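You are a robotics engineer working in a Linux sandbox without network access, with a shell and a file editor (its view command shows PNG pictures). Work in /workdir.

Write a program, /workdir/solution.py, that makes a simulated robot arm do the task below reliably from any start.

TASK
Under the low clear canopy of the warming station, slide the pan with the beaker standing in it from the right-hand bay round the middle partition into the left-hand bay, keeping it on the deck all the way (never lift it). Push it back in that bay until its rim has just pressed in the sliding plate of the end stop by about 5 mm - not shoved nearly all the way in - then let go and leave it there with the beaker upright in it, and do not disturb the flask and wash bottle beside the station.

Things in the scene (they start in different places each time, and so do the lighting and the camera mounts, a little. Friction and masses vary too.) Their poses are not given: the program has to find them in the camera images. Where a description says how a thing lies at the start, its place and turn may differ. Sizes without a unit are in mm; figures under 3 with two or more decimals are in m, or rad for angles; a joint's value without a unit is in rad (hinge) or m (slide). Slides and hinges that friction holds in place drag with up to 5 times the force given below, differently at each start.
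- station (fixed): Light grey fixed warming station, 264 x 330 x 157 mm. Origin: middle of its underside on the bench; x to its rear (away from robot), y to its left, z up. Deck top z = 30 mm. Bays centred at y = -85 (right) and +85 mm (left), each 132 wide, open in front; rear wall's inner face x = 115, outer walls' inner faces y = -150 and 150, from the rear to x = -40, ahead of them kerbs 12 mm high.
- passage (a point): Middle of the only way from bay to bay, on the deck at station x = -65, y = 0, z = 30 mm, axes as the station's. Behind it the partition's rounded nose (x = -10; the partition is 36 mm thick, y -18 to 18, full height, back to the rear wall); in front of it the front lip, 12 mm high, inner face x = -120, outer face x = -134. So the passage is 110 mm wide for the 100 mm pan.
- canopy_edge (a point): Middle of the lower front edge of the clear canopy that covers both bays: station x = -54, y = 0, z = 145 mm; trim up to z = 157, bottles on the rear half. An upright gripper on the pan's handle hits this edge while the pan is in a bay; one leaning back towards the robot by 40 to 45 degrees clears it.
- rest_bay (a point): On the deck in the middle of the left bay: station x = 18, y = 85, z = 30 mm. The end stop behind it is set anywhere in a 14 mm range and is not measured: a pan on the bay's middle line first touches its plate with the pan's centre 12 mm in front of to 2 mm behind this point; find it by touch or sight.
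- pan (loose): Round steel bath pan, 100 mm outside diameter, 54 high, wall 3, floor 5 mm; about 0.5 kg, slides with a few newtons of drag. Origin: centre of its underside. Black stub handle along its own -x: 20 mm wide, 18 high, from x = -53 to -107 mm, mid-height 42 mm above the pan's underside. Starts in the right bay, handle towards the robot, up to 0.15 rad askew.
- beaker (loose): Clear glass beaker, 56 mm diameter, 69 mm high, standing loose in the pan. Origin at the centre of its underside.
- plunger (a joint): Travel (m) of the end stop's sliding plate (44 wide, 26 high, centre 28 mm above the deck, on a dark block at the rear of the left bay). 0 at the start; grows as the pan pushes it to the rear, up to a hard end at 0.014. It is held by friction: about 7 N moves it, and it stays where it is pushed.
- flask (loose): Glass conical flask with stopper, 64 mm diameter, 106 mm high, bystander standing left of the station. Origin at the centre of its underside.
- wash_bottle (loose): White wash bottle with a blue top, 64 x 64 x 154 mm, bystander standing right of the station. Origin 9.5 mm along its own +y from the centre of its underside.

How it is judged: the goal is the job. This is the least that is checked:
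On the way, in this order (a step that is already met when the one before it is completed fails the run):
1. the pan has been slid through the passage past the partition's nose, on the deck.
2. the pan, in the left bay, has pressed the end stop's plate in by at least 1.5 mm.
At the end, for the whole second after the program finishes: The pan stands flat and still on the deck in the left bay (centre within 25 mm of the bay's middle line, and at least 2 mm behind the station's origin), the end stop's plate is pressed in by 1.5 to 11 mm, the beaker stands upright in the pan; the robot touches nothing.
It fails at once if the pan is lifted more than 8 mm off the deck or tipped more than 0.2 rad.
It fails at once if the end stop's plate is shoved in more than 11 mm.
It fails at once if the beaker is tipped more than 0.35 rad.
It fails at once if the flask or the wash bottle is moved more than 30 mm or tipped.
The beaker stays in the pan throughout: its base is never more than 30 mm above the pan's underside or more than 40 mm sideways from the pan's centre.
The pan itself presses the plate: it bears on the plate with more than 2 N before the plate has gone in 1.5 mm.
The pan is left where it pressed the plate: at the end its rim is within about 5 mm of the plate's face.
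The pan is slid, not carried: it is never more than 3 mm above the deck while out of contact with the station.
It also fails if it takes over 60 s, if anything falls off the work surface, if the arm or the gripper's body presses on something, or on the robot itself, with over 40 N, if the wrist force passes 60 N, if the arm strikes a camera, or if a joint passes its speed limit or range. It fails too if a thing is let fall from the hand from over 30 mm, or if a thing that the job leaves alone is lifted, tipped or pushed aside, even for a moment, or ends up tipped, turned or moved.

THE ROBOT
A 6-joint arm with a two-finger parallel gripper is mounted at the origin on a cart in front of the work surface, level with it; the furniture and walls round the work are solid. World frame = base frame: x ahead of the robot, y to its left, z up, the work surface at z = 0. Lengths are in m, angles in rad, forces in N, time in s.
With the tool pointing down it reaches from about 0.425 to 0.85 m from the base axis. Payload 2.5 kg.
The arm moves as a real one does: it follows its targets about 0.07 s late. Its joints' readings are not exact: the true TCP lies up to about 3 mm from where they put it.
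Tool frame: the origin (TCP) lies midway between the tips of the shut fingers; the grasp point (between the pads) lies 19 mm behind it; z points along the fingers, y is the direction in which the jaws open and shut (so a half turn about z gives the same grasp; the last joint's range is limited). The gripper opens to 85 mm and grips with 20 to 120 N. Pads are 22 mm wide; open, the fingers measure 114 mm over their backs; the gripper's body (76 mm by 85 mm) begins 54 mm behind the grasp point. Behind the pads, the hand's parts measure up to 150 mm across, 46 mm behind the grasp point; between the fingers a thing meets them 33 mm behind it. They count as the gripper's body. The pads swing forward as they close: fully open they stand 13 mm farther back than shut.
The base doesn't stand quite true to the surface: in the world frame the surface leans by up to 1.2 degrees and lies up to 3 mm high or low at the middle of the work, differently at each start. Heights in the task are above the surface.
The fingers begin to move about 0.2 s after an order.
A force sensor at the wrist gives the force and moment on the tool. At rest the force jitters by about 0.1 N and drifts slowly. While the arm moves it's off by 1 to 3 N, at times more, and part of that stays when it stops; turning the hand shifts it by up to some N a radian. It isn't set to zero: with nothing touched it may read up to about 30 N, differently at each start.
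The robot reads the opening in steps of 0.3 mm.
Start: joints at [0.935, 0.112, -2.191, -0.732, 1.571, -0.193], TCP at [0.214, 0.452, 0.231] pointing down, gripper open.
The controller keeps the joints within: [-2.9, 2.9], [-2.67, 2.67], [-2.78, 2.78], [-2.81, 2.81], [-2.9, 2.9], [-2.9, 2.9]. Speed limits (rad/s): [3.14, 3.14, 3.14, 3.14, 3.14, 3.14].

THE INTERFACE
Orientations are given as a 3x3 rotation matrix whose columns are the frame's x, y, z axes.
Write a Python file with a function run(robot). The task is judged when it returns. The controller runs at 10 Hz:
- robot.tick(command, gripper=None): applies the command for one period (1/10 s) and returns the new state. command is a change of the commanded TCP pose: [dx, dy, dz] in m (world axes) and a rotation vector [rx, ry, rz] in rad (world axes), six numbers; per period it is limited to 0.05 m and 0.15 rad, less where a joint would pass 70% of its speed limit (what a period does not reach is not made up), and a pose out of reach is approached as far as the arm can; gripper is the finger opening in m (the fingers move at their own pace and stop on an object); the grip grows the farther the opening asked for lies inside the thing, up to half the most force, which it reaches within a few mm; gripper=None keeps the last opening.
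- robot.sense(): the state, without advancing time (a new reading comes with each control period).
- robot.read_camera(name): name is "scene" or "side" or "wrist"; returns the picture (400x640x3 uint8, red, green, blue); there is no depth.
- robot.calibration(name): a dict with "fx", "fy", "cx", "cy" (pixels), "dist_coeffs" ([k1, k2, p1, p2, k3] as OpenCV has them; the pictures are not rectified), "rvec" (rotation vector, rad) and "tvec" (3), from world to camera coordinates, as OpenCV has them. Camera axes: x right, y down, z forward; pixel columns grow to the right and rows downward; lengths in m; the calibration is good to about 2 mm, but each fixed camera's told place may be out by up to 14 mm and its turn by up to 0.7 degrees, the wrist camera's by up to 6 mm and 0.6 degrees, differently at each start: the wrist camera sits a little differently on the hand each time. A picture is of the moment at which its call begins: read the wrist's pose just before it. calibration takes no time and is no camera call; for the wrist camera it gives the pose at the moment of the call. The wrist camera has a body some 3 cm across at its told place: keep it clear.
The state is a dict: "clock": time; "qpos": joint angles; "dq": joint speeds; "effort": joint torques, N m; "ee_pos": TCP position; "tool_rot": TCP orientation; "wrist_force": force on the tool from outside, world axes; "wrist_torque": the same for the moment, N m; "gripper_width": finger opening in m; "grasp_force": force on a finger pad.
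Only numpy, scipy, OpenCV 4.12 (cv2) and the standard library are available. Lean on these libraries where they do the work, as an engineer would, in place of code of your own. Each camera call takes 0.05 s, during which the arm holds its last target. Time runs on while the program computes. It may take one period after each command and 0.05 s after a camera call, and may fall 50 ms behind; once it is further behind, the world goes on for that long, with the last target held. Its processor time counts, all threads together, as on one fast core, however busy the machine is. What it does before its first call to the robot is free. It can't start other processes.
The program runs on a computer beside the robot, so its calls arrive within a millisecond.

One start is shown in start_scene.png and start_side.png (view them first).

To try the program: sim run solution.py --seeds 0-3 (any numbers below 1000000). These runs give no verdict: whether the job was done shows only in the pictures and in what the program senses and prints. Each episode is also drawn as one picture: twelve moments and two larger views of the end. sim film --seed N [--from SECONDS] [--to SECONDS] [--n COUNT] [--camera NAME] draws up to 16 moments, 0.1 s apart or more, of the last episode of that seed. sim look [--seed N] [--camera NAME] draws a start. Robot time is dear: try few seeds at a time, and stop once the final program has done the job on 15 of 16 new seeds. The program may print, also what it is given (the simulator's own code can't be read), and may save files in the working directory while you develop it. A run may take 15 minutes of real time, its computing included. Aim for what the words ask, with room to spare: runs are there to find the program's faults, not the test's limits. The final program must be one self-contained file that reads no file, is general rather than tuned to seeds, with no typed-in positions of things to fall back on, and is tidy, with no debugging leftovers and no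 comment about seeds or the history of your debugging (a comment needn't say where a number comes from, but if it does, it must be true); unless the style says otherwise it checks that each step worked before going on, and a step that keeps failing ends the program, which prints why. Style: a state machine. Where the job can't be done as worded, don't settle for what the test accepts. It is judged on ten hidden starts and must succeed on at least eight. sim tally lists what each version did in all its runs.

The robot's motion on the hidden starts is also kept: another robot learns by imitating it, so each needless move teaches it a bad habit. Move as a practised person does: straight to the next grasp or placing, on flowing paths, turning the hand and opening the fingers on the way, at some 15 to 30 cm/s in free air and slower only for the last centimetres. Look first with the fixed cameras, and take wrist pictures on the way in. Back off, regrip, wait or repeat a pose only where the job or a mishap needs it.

View /workdir/start_scene.png

View /workdir/start_side.png

```bash
cd /workdir; ls -la; sim --help; sim run --help; sim look --help; sim film --help; nproc; python3 -c "import matplotlib; print(matplotlib.__version__)"
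```

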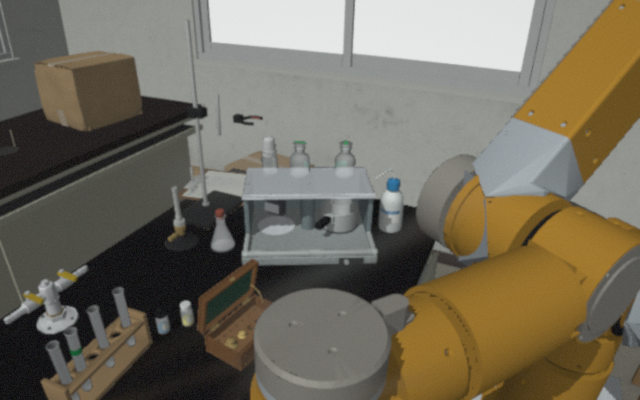

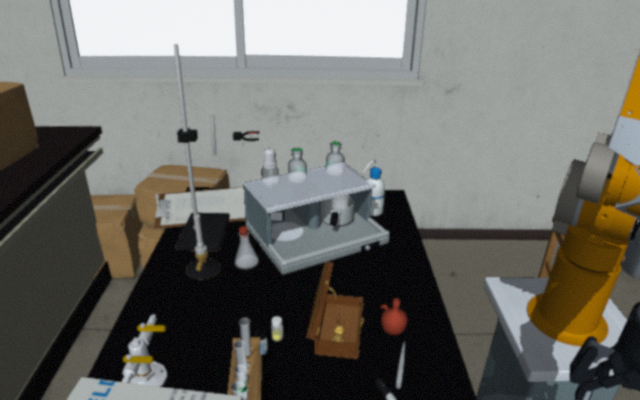

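```text
total 780
drwxr-xr-x  3 agent agent   4096 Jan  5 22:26 .
drwxr-xr-x 23 root  root    4096 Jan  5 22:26 ..
drwxr-xr-x  2 agent agent   4096 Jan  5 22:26 pics
-rw-r--r--  1 agent agent 387256 Jan  1  1970 start_scene.png
-rw-r--r--  1 agent agent 393360 Jan  1  1970 start_side.png
usage: sim [-h] {run,look,film,tally} ...

positional arguments:
  {run,look,film,tally}

options:
  -h, --help            show this help message and exit
usage: sim run [-h] [--seeds SEEDS] [--film] program

positional arguments:
  program

options:
  -h, --help     show this help message and exit
  --seeds SEEDS
  --film
usage: sim look [-h] [--seed SEED] [--camera CAMERA]

options:
  -h, --help       show this help message and exit
  --seed SEED
  --camera CAMERA
usage: sim film [-h] [--seed SEED] [--from START] [--to STOP] [--n N]
                [--camera CAMERA]

options:
  -h, --help       show this help message and exit
  --seed SEED
  --from START
  --to STOP
  --n N
  --camera CAMERA
4
Traceback (most recent call last):
  File "<string>", line 1, in <module>
    import matplotlib; print(matplotlib.__version__)
    ^^^^^^^^^^^^^^^^^
ModuleNotFoundError: No module named 'matplotlib'
```

```bash
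cd /workdir; mkdir -p data; cat > probe0.py <<'E'
import numpy as np, cv2, pickle, time
def run(robot):
    s=robot.sense()
    d={'s':s}
    for n in ('scene','side','wrist'):
        d[n]=(robot.calibration(n),robot.read_camera(n))
        print(n,d[n][0])
    print(s)
    pickle.dump(d,open('/workdir/data/start_%d.pkl'%(time.time()*1000),'wb'))
E
time sim run probe0.py --seeds 0-3; ls data pics
```

```text
seed 0: ran (1.45 s)
  peaks (forces smoothed over 0.04 s; joint_speed as a share of its limit): {'wrist_N': 0.27, 'joint_speed': 0.0}
  printed:
    scene {'fx': 456.18471214579284, 'fy': 456.18471214579284, 'cx': 314.23163712211954, 'cy': 208.2583276308338, 'dist_coeffs': array([-0.07571732,  0.        ,  0.        ,  0.        ,  0.        ]), 'rvec': array([ 0.46283667, -2.48243659,  1.476861  ]), 'tvec': array([0.35500815, 0.33664099, 0.73506626])}
    side {'fx': 474.23018993030695, 'fy': 474.23018993030695, 'cx': 322.3678788378419, 'cy': 201.13898258748299, 'dist_coeffs': array([-0.08626152,  0.        ,  0.        ,  0.        ,  0.        ]), 'rvec': array([ 0.06089608,  2.67309872, -1.61532332]), 'tvec': array([0.56132939, 0.24415777, 1.08365596])}
    wrist {'fx': 387.1302933290381, 'fy': 387.1302933290381, 'cx': 317.98720646890513, 'cy': 210.19010807110408, 'dist_coeffs': array([-0.07489022,  0.        ,  0.        ,  0.        ,  0.        ]), 'rvec': array([-2.76755205,  0.62066853,  0.10200506]), 'tvec': array([-0.00093034,  0.43091888,  0.52334166])}
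    {'clock': 0.0, 'qpos': array([ 0.93549902,  0.11653671, -2.19809752, -0.72723122,  1.57082213,
           -0.19251683]), 'dq': array([ 0.00168567, -0.00497468,  0.00400566, -0.00615524, -0.00224275,
           -0.00026421]), 'effort': array([-6.11974539e-02, -2.60184547e+01,  1.95828013e+01, -5.74041490e+00,
           -9.78843588e-03,  6.01327377e-03]), 'ee_pos': array([0.21150199, 0.44808801, 0.22465656]), 'tool_rot': array([[ 0.42837319,  0.90354795, -0.009875  ],
           [ 0.90345499, -0.42847502, -0.01335071],
           [-0.0162942 , -0.00320253, -0.99986211]]), 'wrist_force': array([  7.30402158,  14.3051266 , -23.97810546]), 'wrist_torque': array([ 0.3512384 , -0.43351919, -0.15035044]), 'grasp_force': 0.0, 'gripper_width': 0.08528}
seed 1: ran (1.45 s)
  peaks (forces smoothed over 0.04 s; joint_speed as a share of its limit): {'wrist_N': 0.04, 'joint_speed': 0.0}
  printed:
    scene {'fx': 456.18471214579284, 'fy': 456.18471214579284, 'cx': 314.23163712211954, 'cy': 208.2583276308338, 'dist_coeffs': array([-0.07571732,  0.        ,  0.        ,  0.        ,  0.        ]), 'rvec': array([ 0.5439025 , -2.46880455,  1.48248993]), 'tvec': array([0.39414798, 0.33819113, 0.73235336])}
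    side {'fx': 474.23018993030695, 'fy': 474.23018993030695, 'cx': 322.3678788378419, 'cy': 201.13898258748299, 'dist_coeffs': array([-0.08626152,  0.        ,  0.        ,  0.        ,  0.        ]), 'rvec': array([ 0.07068178,  2.65283296, -1.60172107]), 'tvec': array([0.56209607, 0.24635066, 1.11293459])}
    wrist {'fx': 387.1302933290381, 'fy': 387.1302933290381, 'cx': 317.98720646890513, 'cy': 210.19010807110408, 'dist_coeffs': array([-0.07489022,  0.        ,  0.        ,  0.        ,  0.        ]), 'rvec': array([-2.77410786,  0.62226524,  0.09806398]), 'tvec': array([-0.00183612,  0.43545896,  0.52448237])}
    {'clock': 0.0, 'qpos': array([ 0.93562951,  0.11643196, -2.19107774, -0.72719034,  1.57084812,
           -0.192496  ]), 'dq': array([-0.00077638,  0.00047308, -0.00204319, -0.00124268,  0.00265746,
            0.00232119]), 'effort': array([-4.46658111e-01, -2.56419461e+01,  2.23587719e+01, -5.83253498e+00,
           -2.84634923e-03,  1.40991359e-02]), 'ee_pos': array([0.21326759, 0.4506006 , 0.22783331]), 'tool_rot': array([[ 0.42832801,  0.9036054 , -0.00569174],
           [ 0.90357508, -0.42836174, -0.00763494],
           [-0.0093371 , -0.00187265, -0.99995465]]), 'wrist_force': array([  2.20397959, -13.44727193,  -6.17794636]), 'wrist_torque': array([-0.13617927,  0.06433162, -0.17060186]), 'grasp_force': 0.0, 'gripper_width': 0.08528}
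seed 2: ran (1.45 s)
  peaks (forces smoothed over 0.04 s; joint_speed as a share of its limit): {'wrist_N': 0.27, 'joint_speed': 0.0}
  printed:
    scene {'fx': 456.18471214579284, 'fy': 456.18471214579284, 'cx': 314.23163712211954, 'cy': 208.2583276308338, 'dist_coeffs': array([-0.07571732,  0.        ,  0.        ,  0.        ,  0.        ]), 'rvec': array([ 0.51864725, -2.47746733,  1.46236413]), 'tvec': array([0.35416355, 0.33470109, 0.73668399])}
    side {'fx': 474.23018993030695, 'fy': 474.23018993030695, 'cx': 322.3678788378419, 'cy': 201.13898258748299, 'dist_coeffs': array([-0.08626152,  0.        ,  0.        ,  0.        ,  0.        ]), 'rvec': array([ 0.0883417 ,  2.70401039, -1.59647572]), 'tvec': array([0.59567675, 0.22444916, 1.09739894])}
    wrist {'fx': 387.1302933290381, 'fy': 387.1302933290381, 'cx': 317.98720646890513, 'cy': 210.19010807110408, 'dist_coeffs': array([-0.07489022,  0.        ,  0.        ,  0.        ,  0.        ]), 'rvec': array([-2.76754782,  0.62070725,  0.10200177]), 'tvec': array([-0.00094206,  0.43093258,  0.52334199])}
    {'clock': 0.0, 'qpos': array([ 0.9354912 ,  0.11656921, -2.19807716, -0.72723729,  1.57081135,
           -0.19248961]), 'dq': array([-0.00092802, -0.00545991,  0.00906748, -0.00446841,  0.00193284,
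           -0.00231735]), 'effort': array([ 3.23603397e-02, -2.61849900e+01,  1.95122780e+01, -5.73423124e+00,
           -1.02858422e-02, -1.09624397e-02]), 'ee_pos': array([0.21151198, 0.44809091, 0.22465117]), 'tool_rot': array([[ 0.42840477,  0.90353303, -0.00987003],
           [ 0.90343986, -0.42850656, -0.01336193],
           [-0.01630232, -0.00319267, -0.99986201]]), 'wrist_force': array([ -0.54371755,  -5.28064444, -20.52673866]), 'wrist_torque': array([ 0.19888474,  0.27015086, -0.07297268]), 'grasp_force': 0.0, 'gripper_width': 0.08528}
seed 3: ran (1.45 s)
  peaks (forces smoothed over 0.04 s; joint_speed as a share of its limit): {'wrist_N': 0.03, 'joint_speed': 0.0}
  printed:
    scene {'fx': 456.18471214579284, 'fy': 456.18471214579284, 'cx': 314.23163712211954, 'cy': 208.2583276308338, 'dist_coeffs': array([-0.07571732,  0.        ,  0.        ,  0.        ,  0.        ]), 'rvec': array([ 0.53313694, -2.44742685,  1.49704264]), 'tvec': array([0.36440039, 0.34327985, 0.73321474])}
    side {'fx': 474.23018993030695, 'fy': 474.23018993030695, 'cx': 322.3678788378419, 'cy': 201.13898258748299, 'dist_coeffs': array([-0.08626152,  0.        ,  0.        ,  0.        ,  0.        ]), 'rvec': array([ 0.02357471,  2.68637152, -1.60686049]), 'tvec': array([0.56092591, 0.24737408, 1.0871304 ])}
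    wrist {'fx': 387.1302933290381, 'fy': 387.1302933290381, 'cx': 317.98720646890513, 'cy': 210.19010807110408, 'dist_coeffs': array([-0.07489022,  0.        ,  0.        ,  0.        ,  0.        ]), 'rvec': array([-2.77842819,  0.62385875,  0.09532586]), 'tvec': array([-0.00217186,  0.43689263,  0.52493968])}
    {'clock': 0.0, 'qpos': array([ 0.93535842,  0.11152831, -2.19108251, -0.72717859,  1.57078076,
           -0.19250019]), 'dq': array([-0.00141007,  0.00159058,  0.00041141,  0.00176954, -0.00036209,
           -0.00119123]), 'effort': array([ 5.06998220e-01, -3.09806676e+01,  2.20190616e+01, -5.81776908e+00,
            1.64133544e-02, -2.21622353e-03]), 'ee_pos': array([0.21364621, 0.45086412, 0.23022867]), 'tool_rot': array([[ 4.28589255e-01,  9.03495295e-01, -2.73900929e-03],
           [ 9.03487974e-01, -4.28597121e-01, -3.74025597e-03],
           [-4.55323517e-03, -8.71628437e-04, -9.99989254e-01]]), 'wrist_force': array([ 6.69426594, -0.13937778,  0.40549899]), 'wrist_torque': array([-0.00877919, -0.0864111 , -0.03703282]), 'grasp_force': 0.0, 'gripper_width': 0.08528}
4 run
data:
start_1799188073996.pkl
start_1799188074001.pkl
start_1799188074020.pkl
start_1799188074021.pkl

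pics:

real	0m6.255s
user	0m0.021s
sys	0m0.008s
```

```bash
cd /workdir; cat > v0.py <<'E'
import numpy as np, cv2, pickle, glob
np.set_printoptions(precision=4,suppress=True)
rows=[];full=[]
for f in sorted(glob.glob('data/start*')):
    d=pickle.load(open(f,'rb'))
    for n in ('scene','side','wrist'):
        c=d[n][0];R=cv2.Rodrigues(c['rvec'])[0];p=-R.T@c['tvec'];print(n,p)
    s=d['s'];print(s['tool_rot'].T@(p-s['ee_pos']));print(s['tool_rot'].T@R.T)
    rows.append(np.hstack([cv2.resize(d[n][1][120:300,170:450],None,fx=3,fy=3,interpolation=cv2.INTER_CUBIC) for n in('scene','side')]))
    full.append(np.hstack([d[n][1] for n in ('scene','side','wrist')]))
cv2.imwrite('a.png',np.vstack(rows)[...,::-1]);cv2.imwrite('b.png',np.vstack(full)[...,::-1])
E
python3 v0.py; sim look --seed 5; sim look --camera foo
```

View /workdir/a.png

View /workdir/b.png

```text
scene [0.1621 0.6084 0.64  ]
side [0.6229 0.8342 0.729 ]
wrist [0.247  0.5167 0.3697]
[ 0.0729  0.0019 -0.1425]
[[ 0.0011 -0.9567 -0.2911]
 [ 1.      0.001   0.0004]
 [-0.0001 -0.2911  0.9567]]
scene [0.1241 0.603  0.6397]
side [0.5779 0.8302 0.7311]
wrist [0.247  0.5164 0.3724]
[ 0.0729  0.0019 -0.1425]
[[ 0.0011 -0.9567 -0.2911]
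 [ 1.      0.001   0.0004]
 [-0.0001 -0.2911  0.9567]]
scene [0.1225 0.5842 0.6511]
side [0.6155 0.8231 0.7438]
wrist [0.2459 0.515  0.3659]
[ 0.0729  0.0019 -0.1425]
[[ 0.0011 -0.9567 -0.2912]
 [ 1.      0.001   0.0004]
 [-0.0001 -0.2912  0.9567]]
scene [0.1322 0.5798 0.6527]
side [0.5932 0.8213 0.723 ]
wrist [0.2458 0.515  0.3659]
[ 0.0729  0.0019 -0.1425]
[[ 0.0011 -0.9567 -0.2912]
 [ 1.      0.001   0.0004]
 [-0.0001 -0.2912  0.9567]]
picture: /workdir/pics/look_1.png
refused: cameras: scene, side, wrist
```

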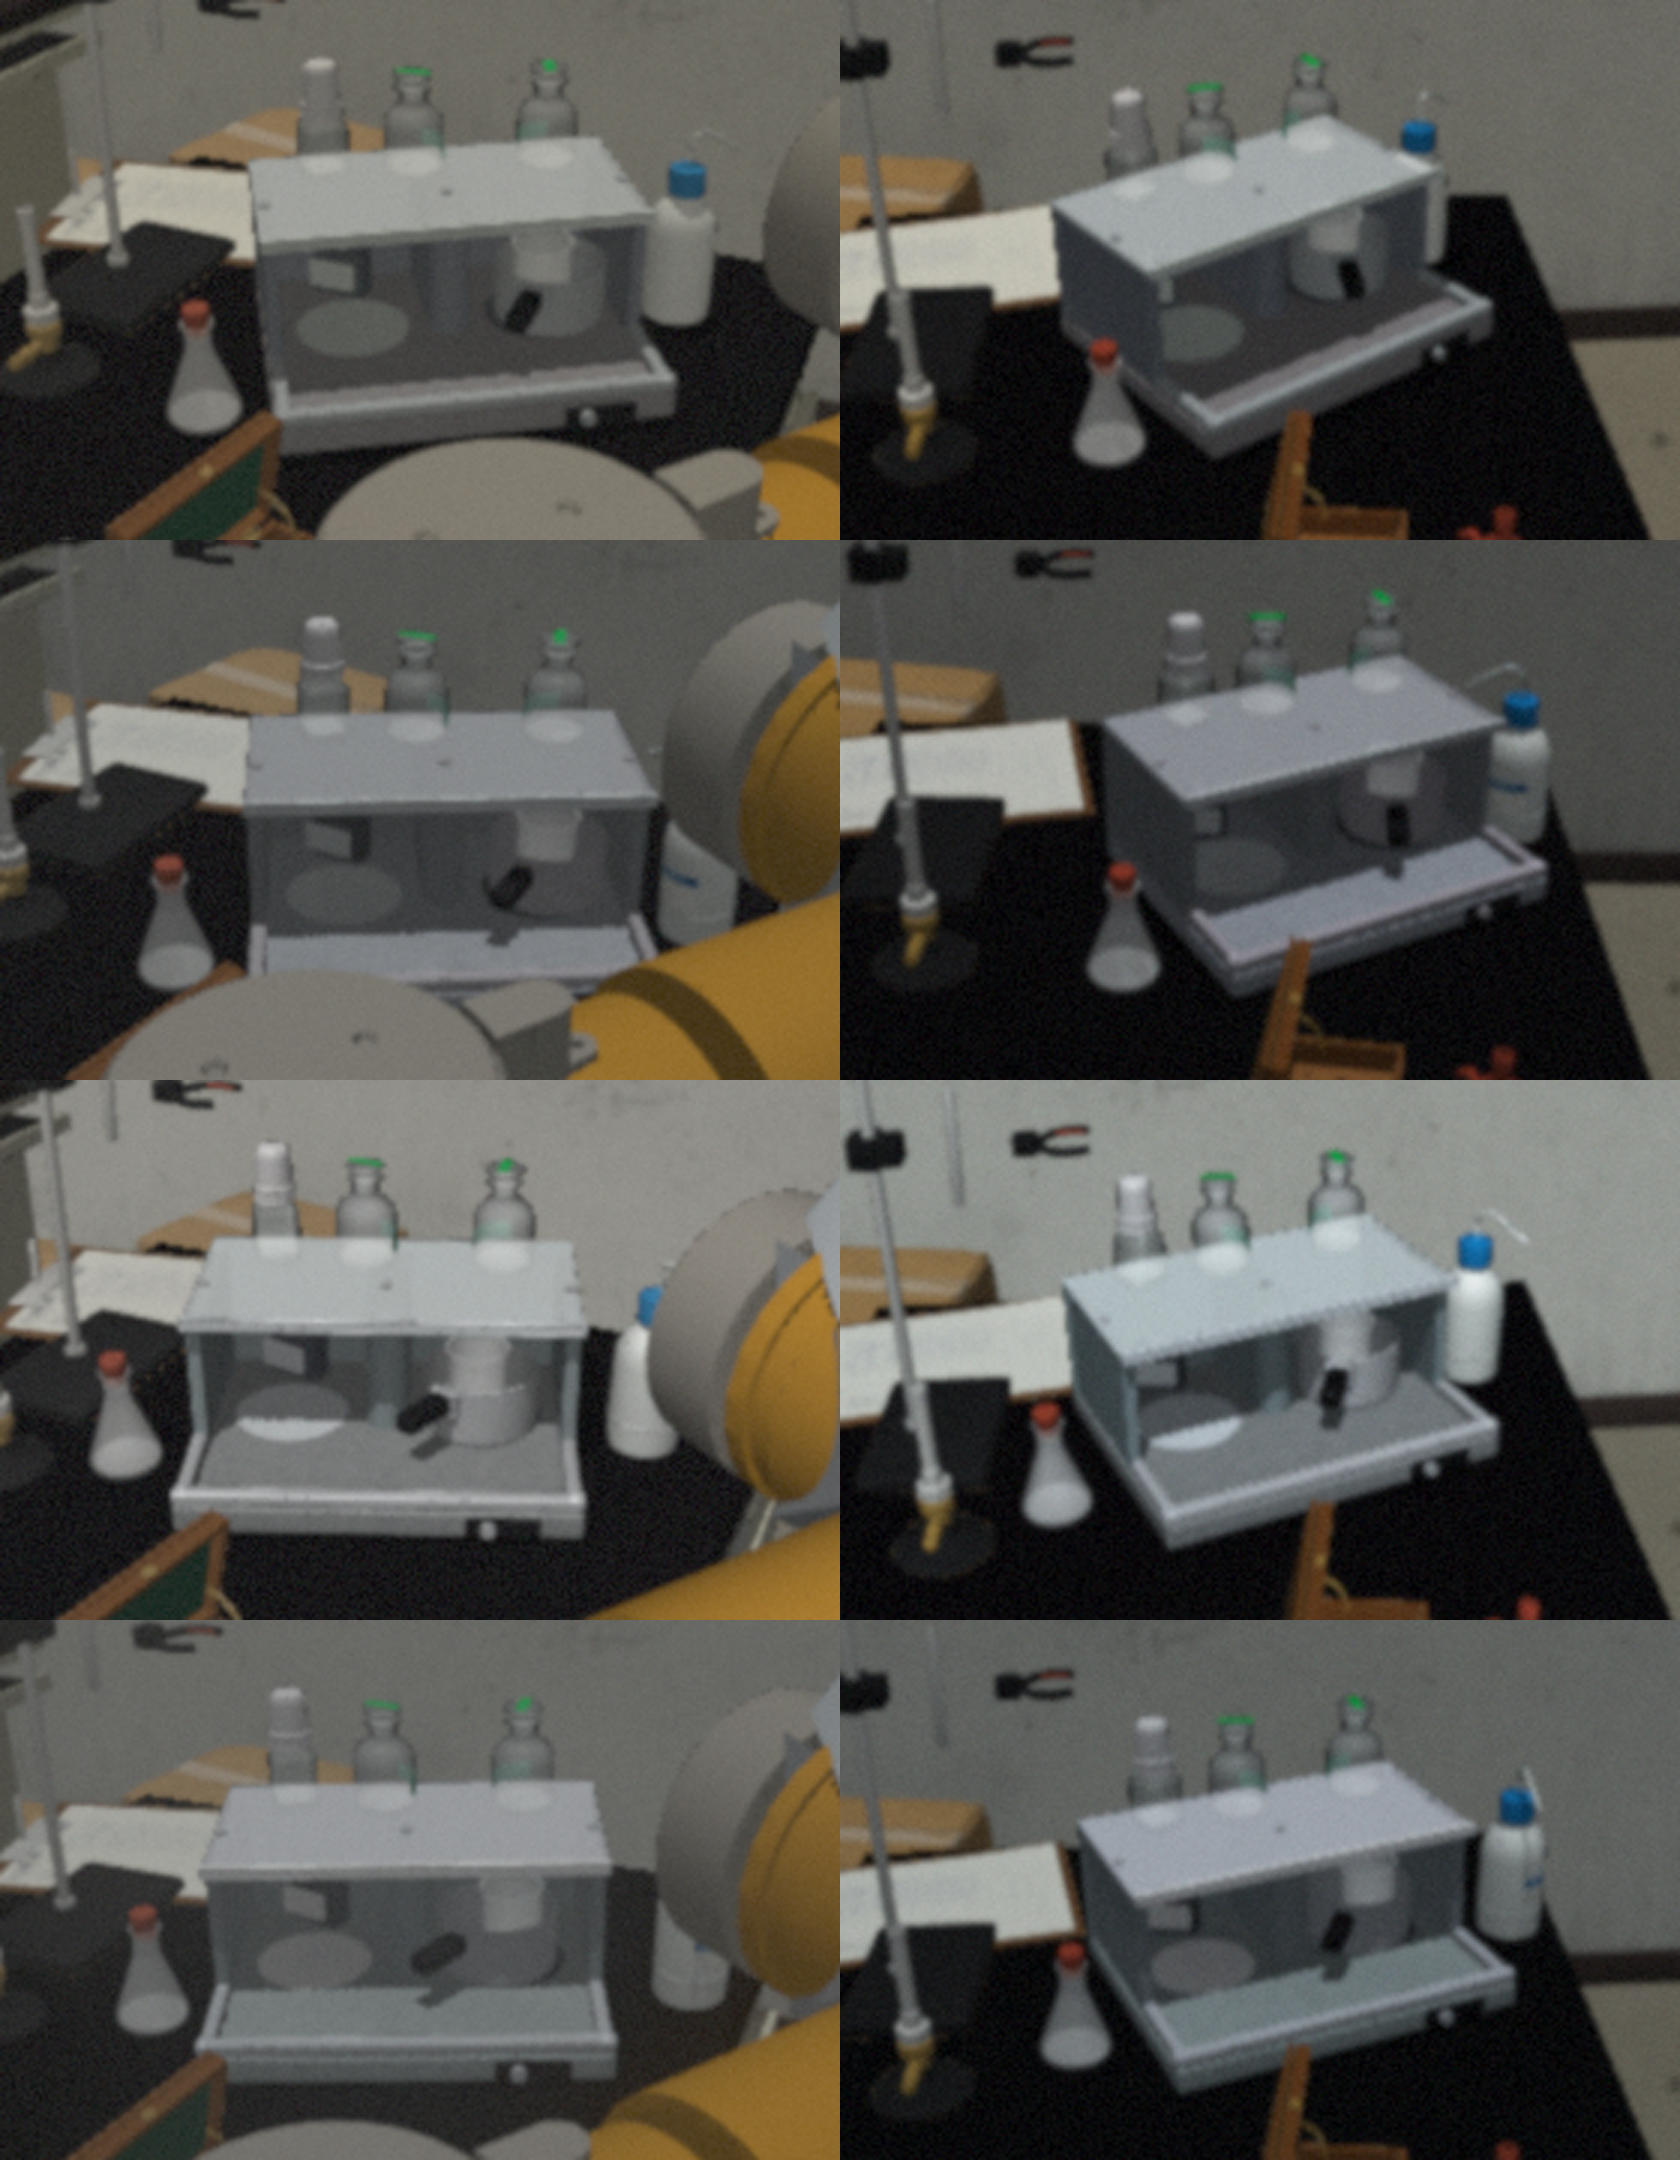

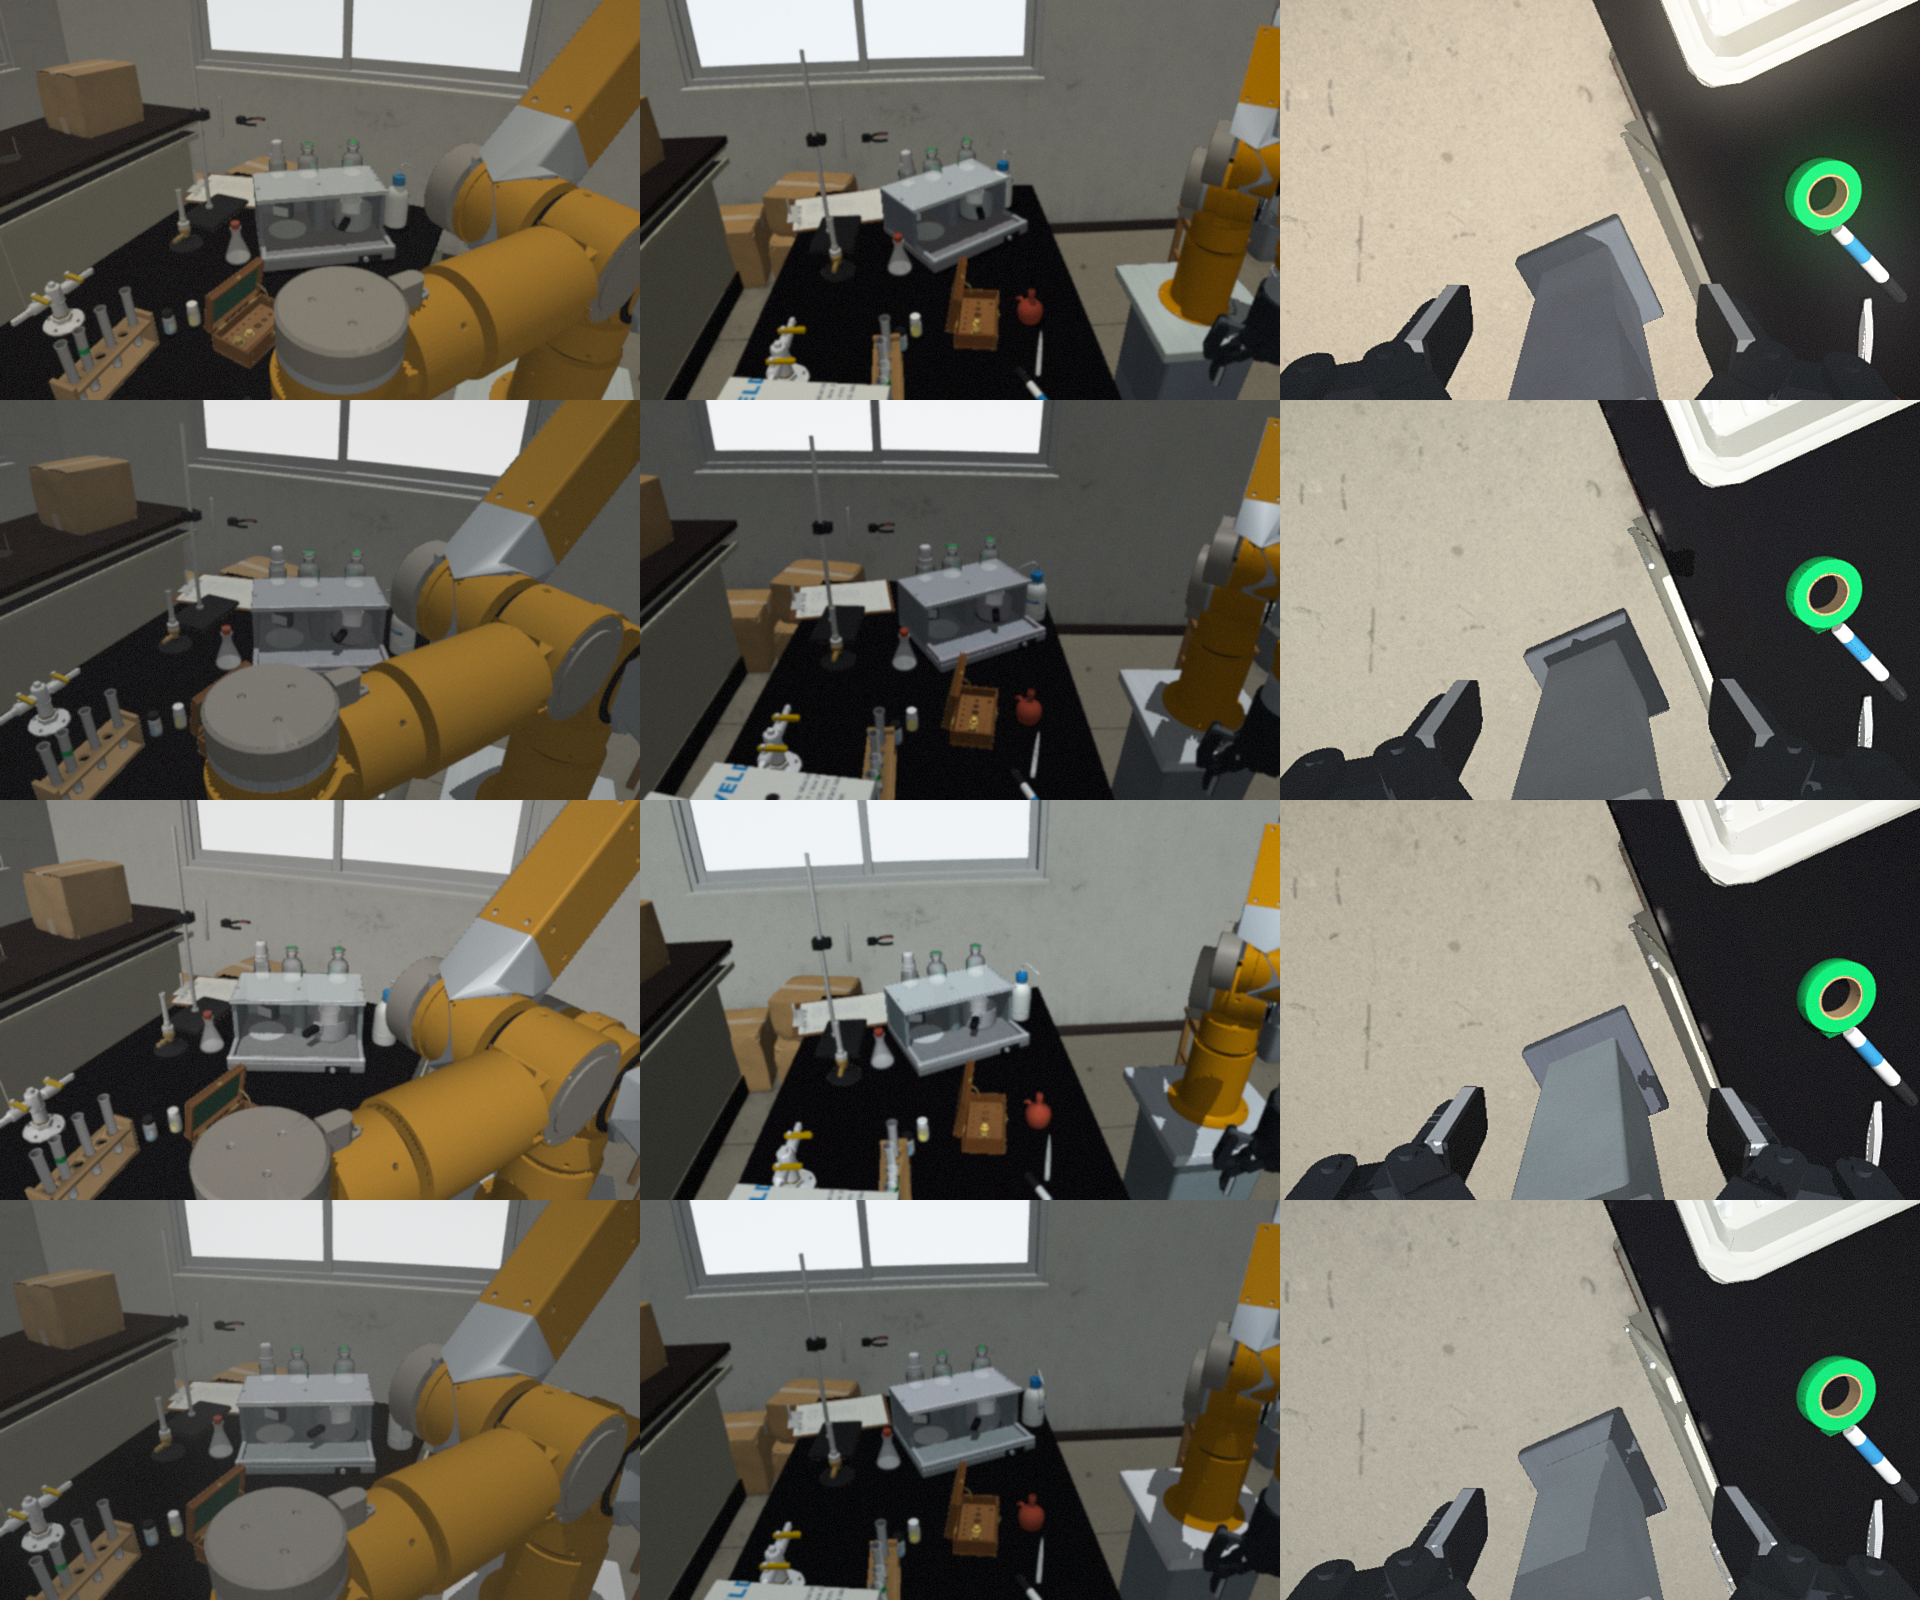

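```bash
cd /workdir; cat > v1.py <<'E'
import numpy as np, cv2, pickle, glob
np.set_printoptions(precision=4,suppress=True)
fs=sorted(glob.glob('data/start*'))
def ray(c,uv):
    K=np.array([[c['fx'],0,c['cx']],[0,c['fy'],c['cy']],[0,0,1]])
    u=cv2.undistortPoints(np.array([[uv]],float),K,c['dist_coeffs'])[0,0]
    R=cv2.Rodrigues(c['rvec'])[0];return -R.T@c['tvec'],R.T@np.r_[u,1]
def pl(i,n,uv,z):
    d=pickle.load(open(fs[i],'rb'));u=(uv[0]%840+.5)/3-.5+170;v=(uv[1]%540+.5)/3-.5+120
    o,r=ray(d[n][0],(u,v));return o+r*(z-o[2])/r[2]
for i,n,P in [(2,'scene',[(183,1325),(587,1327),(214,1238),(575,1241),(172,1495),(584,1500)]),(3,'scene',[(199,1866),(611,1864),(232,1787),(592,1782),(198,2044),(616,2040)]),(3,'side',[(1139,1896),(1477,1824),(1077,1821),(1387,1762),(1178,2053),(1515,1966)]),(0,'side',[(1153,268),(1441,165),(1052,204),(1328,116),(1212,424),(1493,302)]),(1,'side',[(1190,798),(1503,722),(1103,720),(1402,656),(1232,958),(1547,865)])]:
    Q=np.array([pl(i,n,p,z) for p,z in zip(P,[.157]*4+[.042]*2)])
    y=Q[4]-Q[5];y/=np.linalg.norm(y);x=np.cross(y,[0,0,1]);o=(Q[4]+Q[5])/2+.134*x
    print(i,n,o,np.arctan2(x[1],x[0]));print(((Q-o)@np.c_[x,y]).ravel())
E
python3 v1.py
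```

```text
2 scene [ 0.5687 -0.3116  0.042 ] -1.184607142007993
[-0.0694  0.1517 -0.0678 -0.1605  0.094   0.1558  0.0916 -0.1608 -0.134
  0.1592 -0.134  -0.1592]
3 scene [ 0.5431 -0.3488  0.042 ] -1.2052114877488158
[-0.0526  0.164  -0.0587 -0.1623  0.1008  0.1603  0.0998 -0.1608 -0.134
  0.1633 -0.134  -0.1633]
3 side [ 0.5538 -0.3299  0.042 ] -1.1899961047502483
[-0.0668  0.1662 -0.067  -0.1547  0.0914  0.1725  0.0913 -0.1452 -0.134
  0.1621 -0.134  -0.1621]
0 side [ 0.5676 -0.3559  0.042 ] -0.9554112121488048
[-0.0549  0.1688 -0.0507 -0.1681  0.1024  0.1746  0.1103 -0.1594 -0.134
  0.1672 -0.134  -0.1672]
1 side [ 0.5286 -0.3394  0.042 ] -1.109335592851155
[-0.0571  0.1617 -0.0559 -0.1564  0.1189  0.1731  0.1211 -0.1537 -0.134
  0.1615 -0.134  -0.1615]
```

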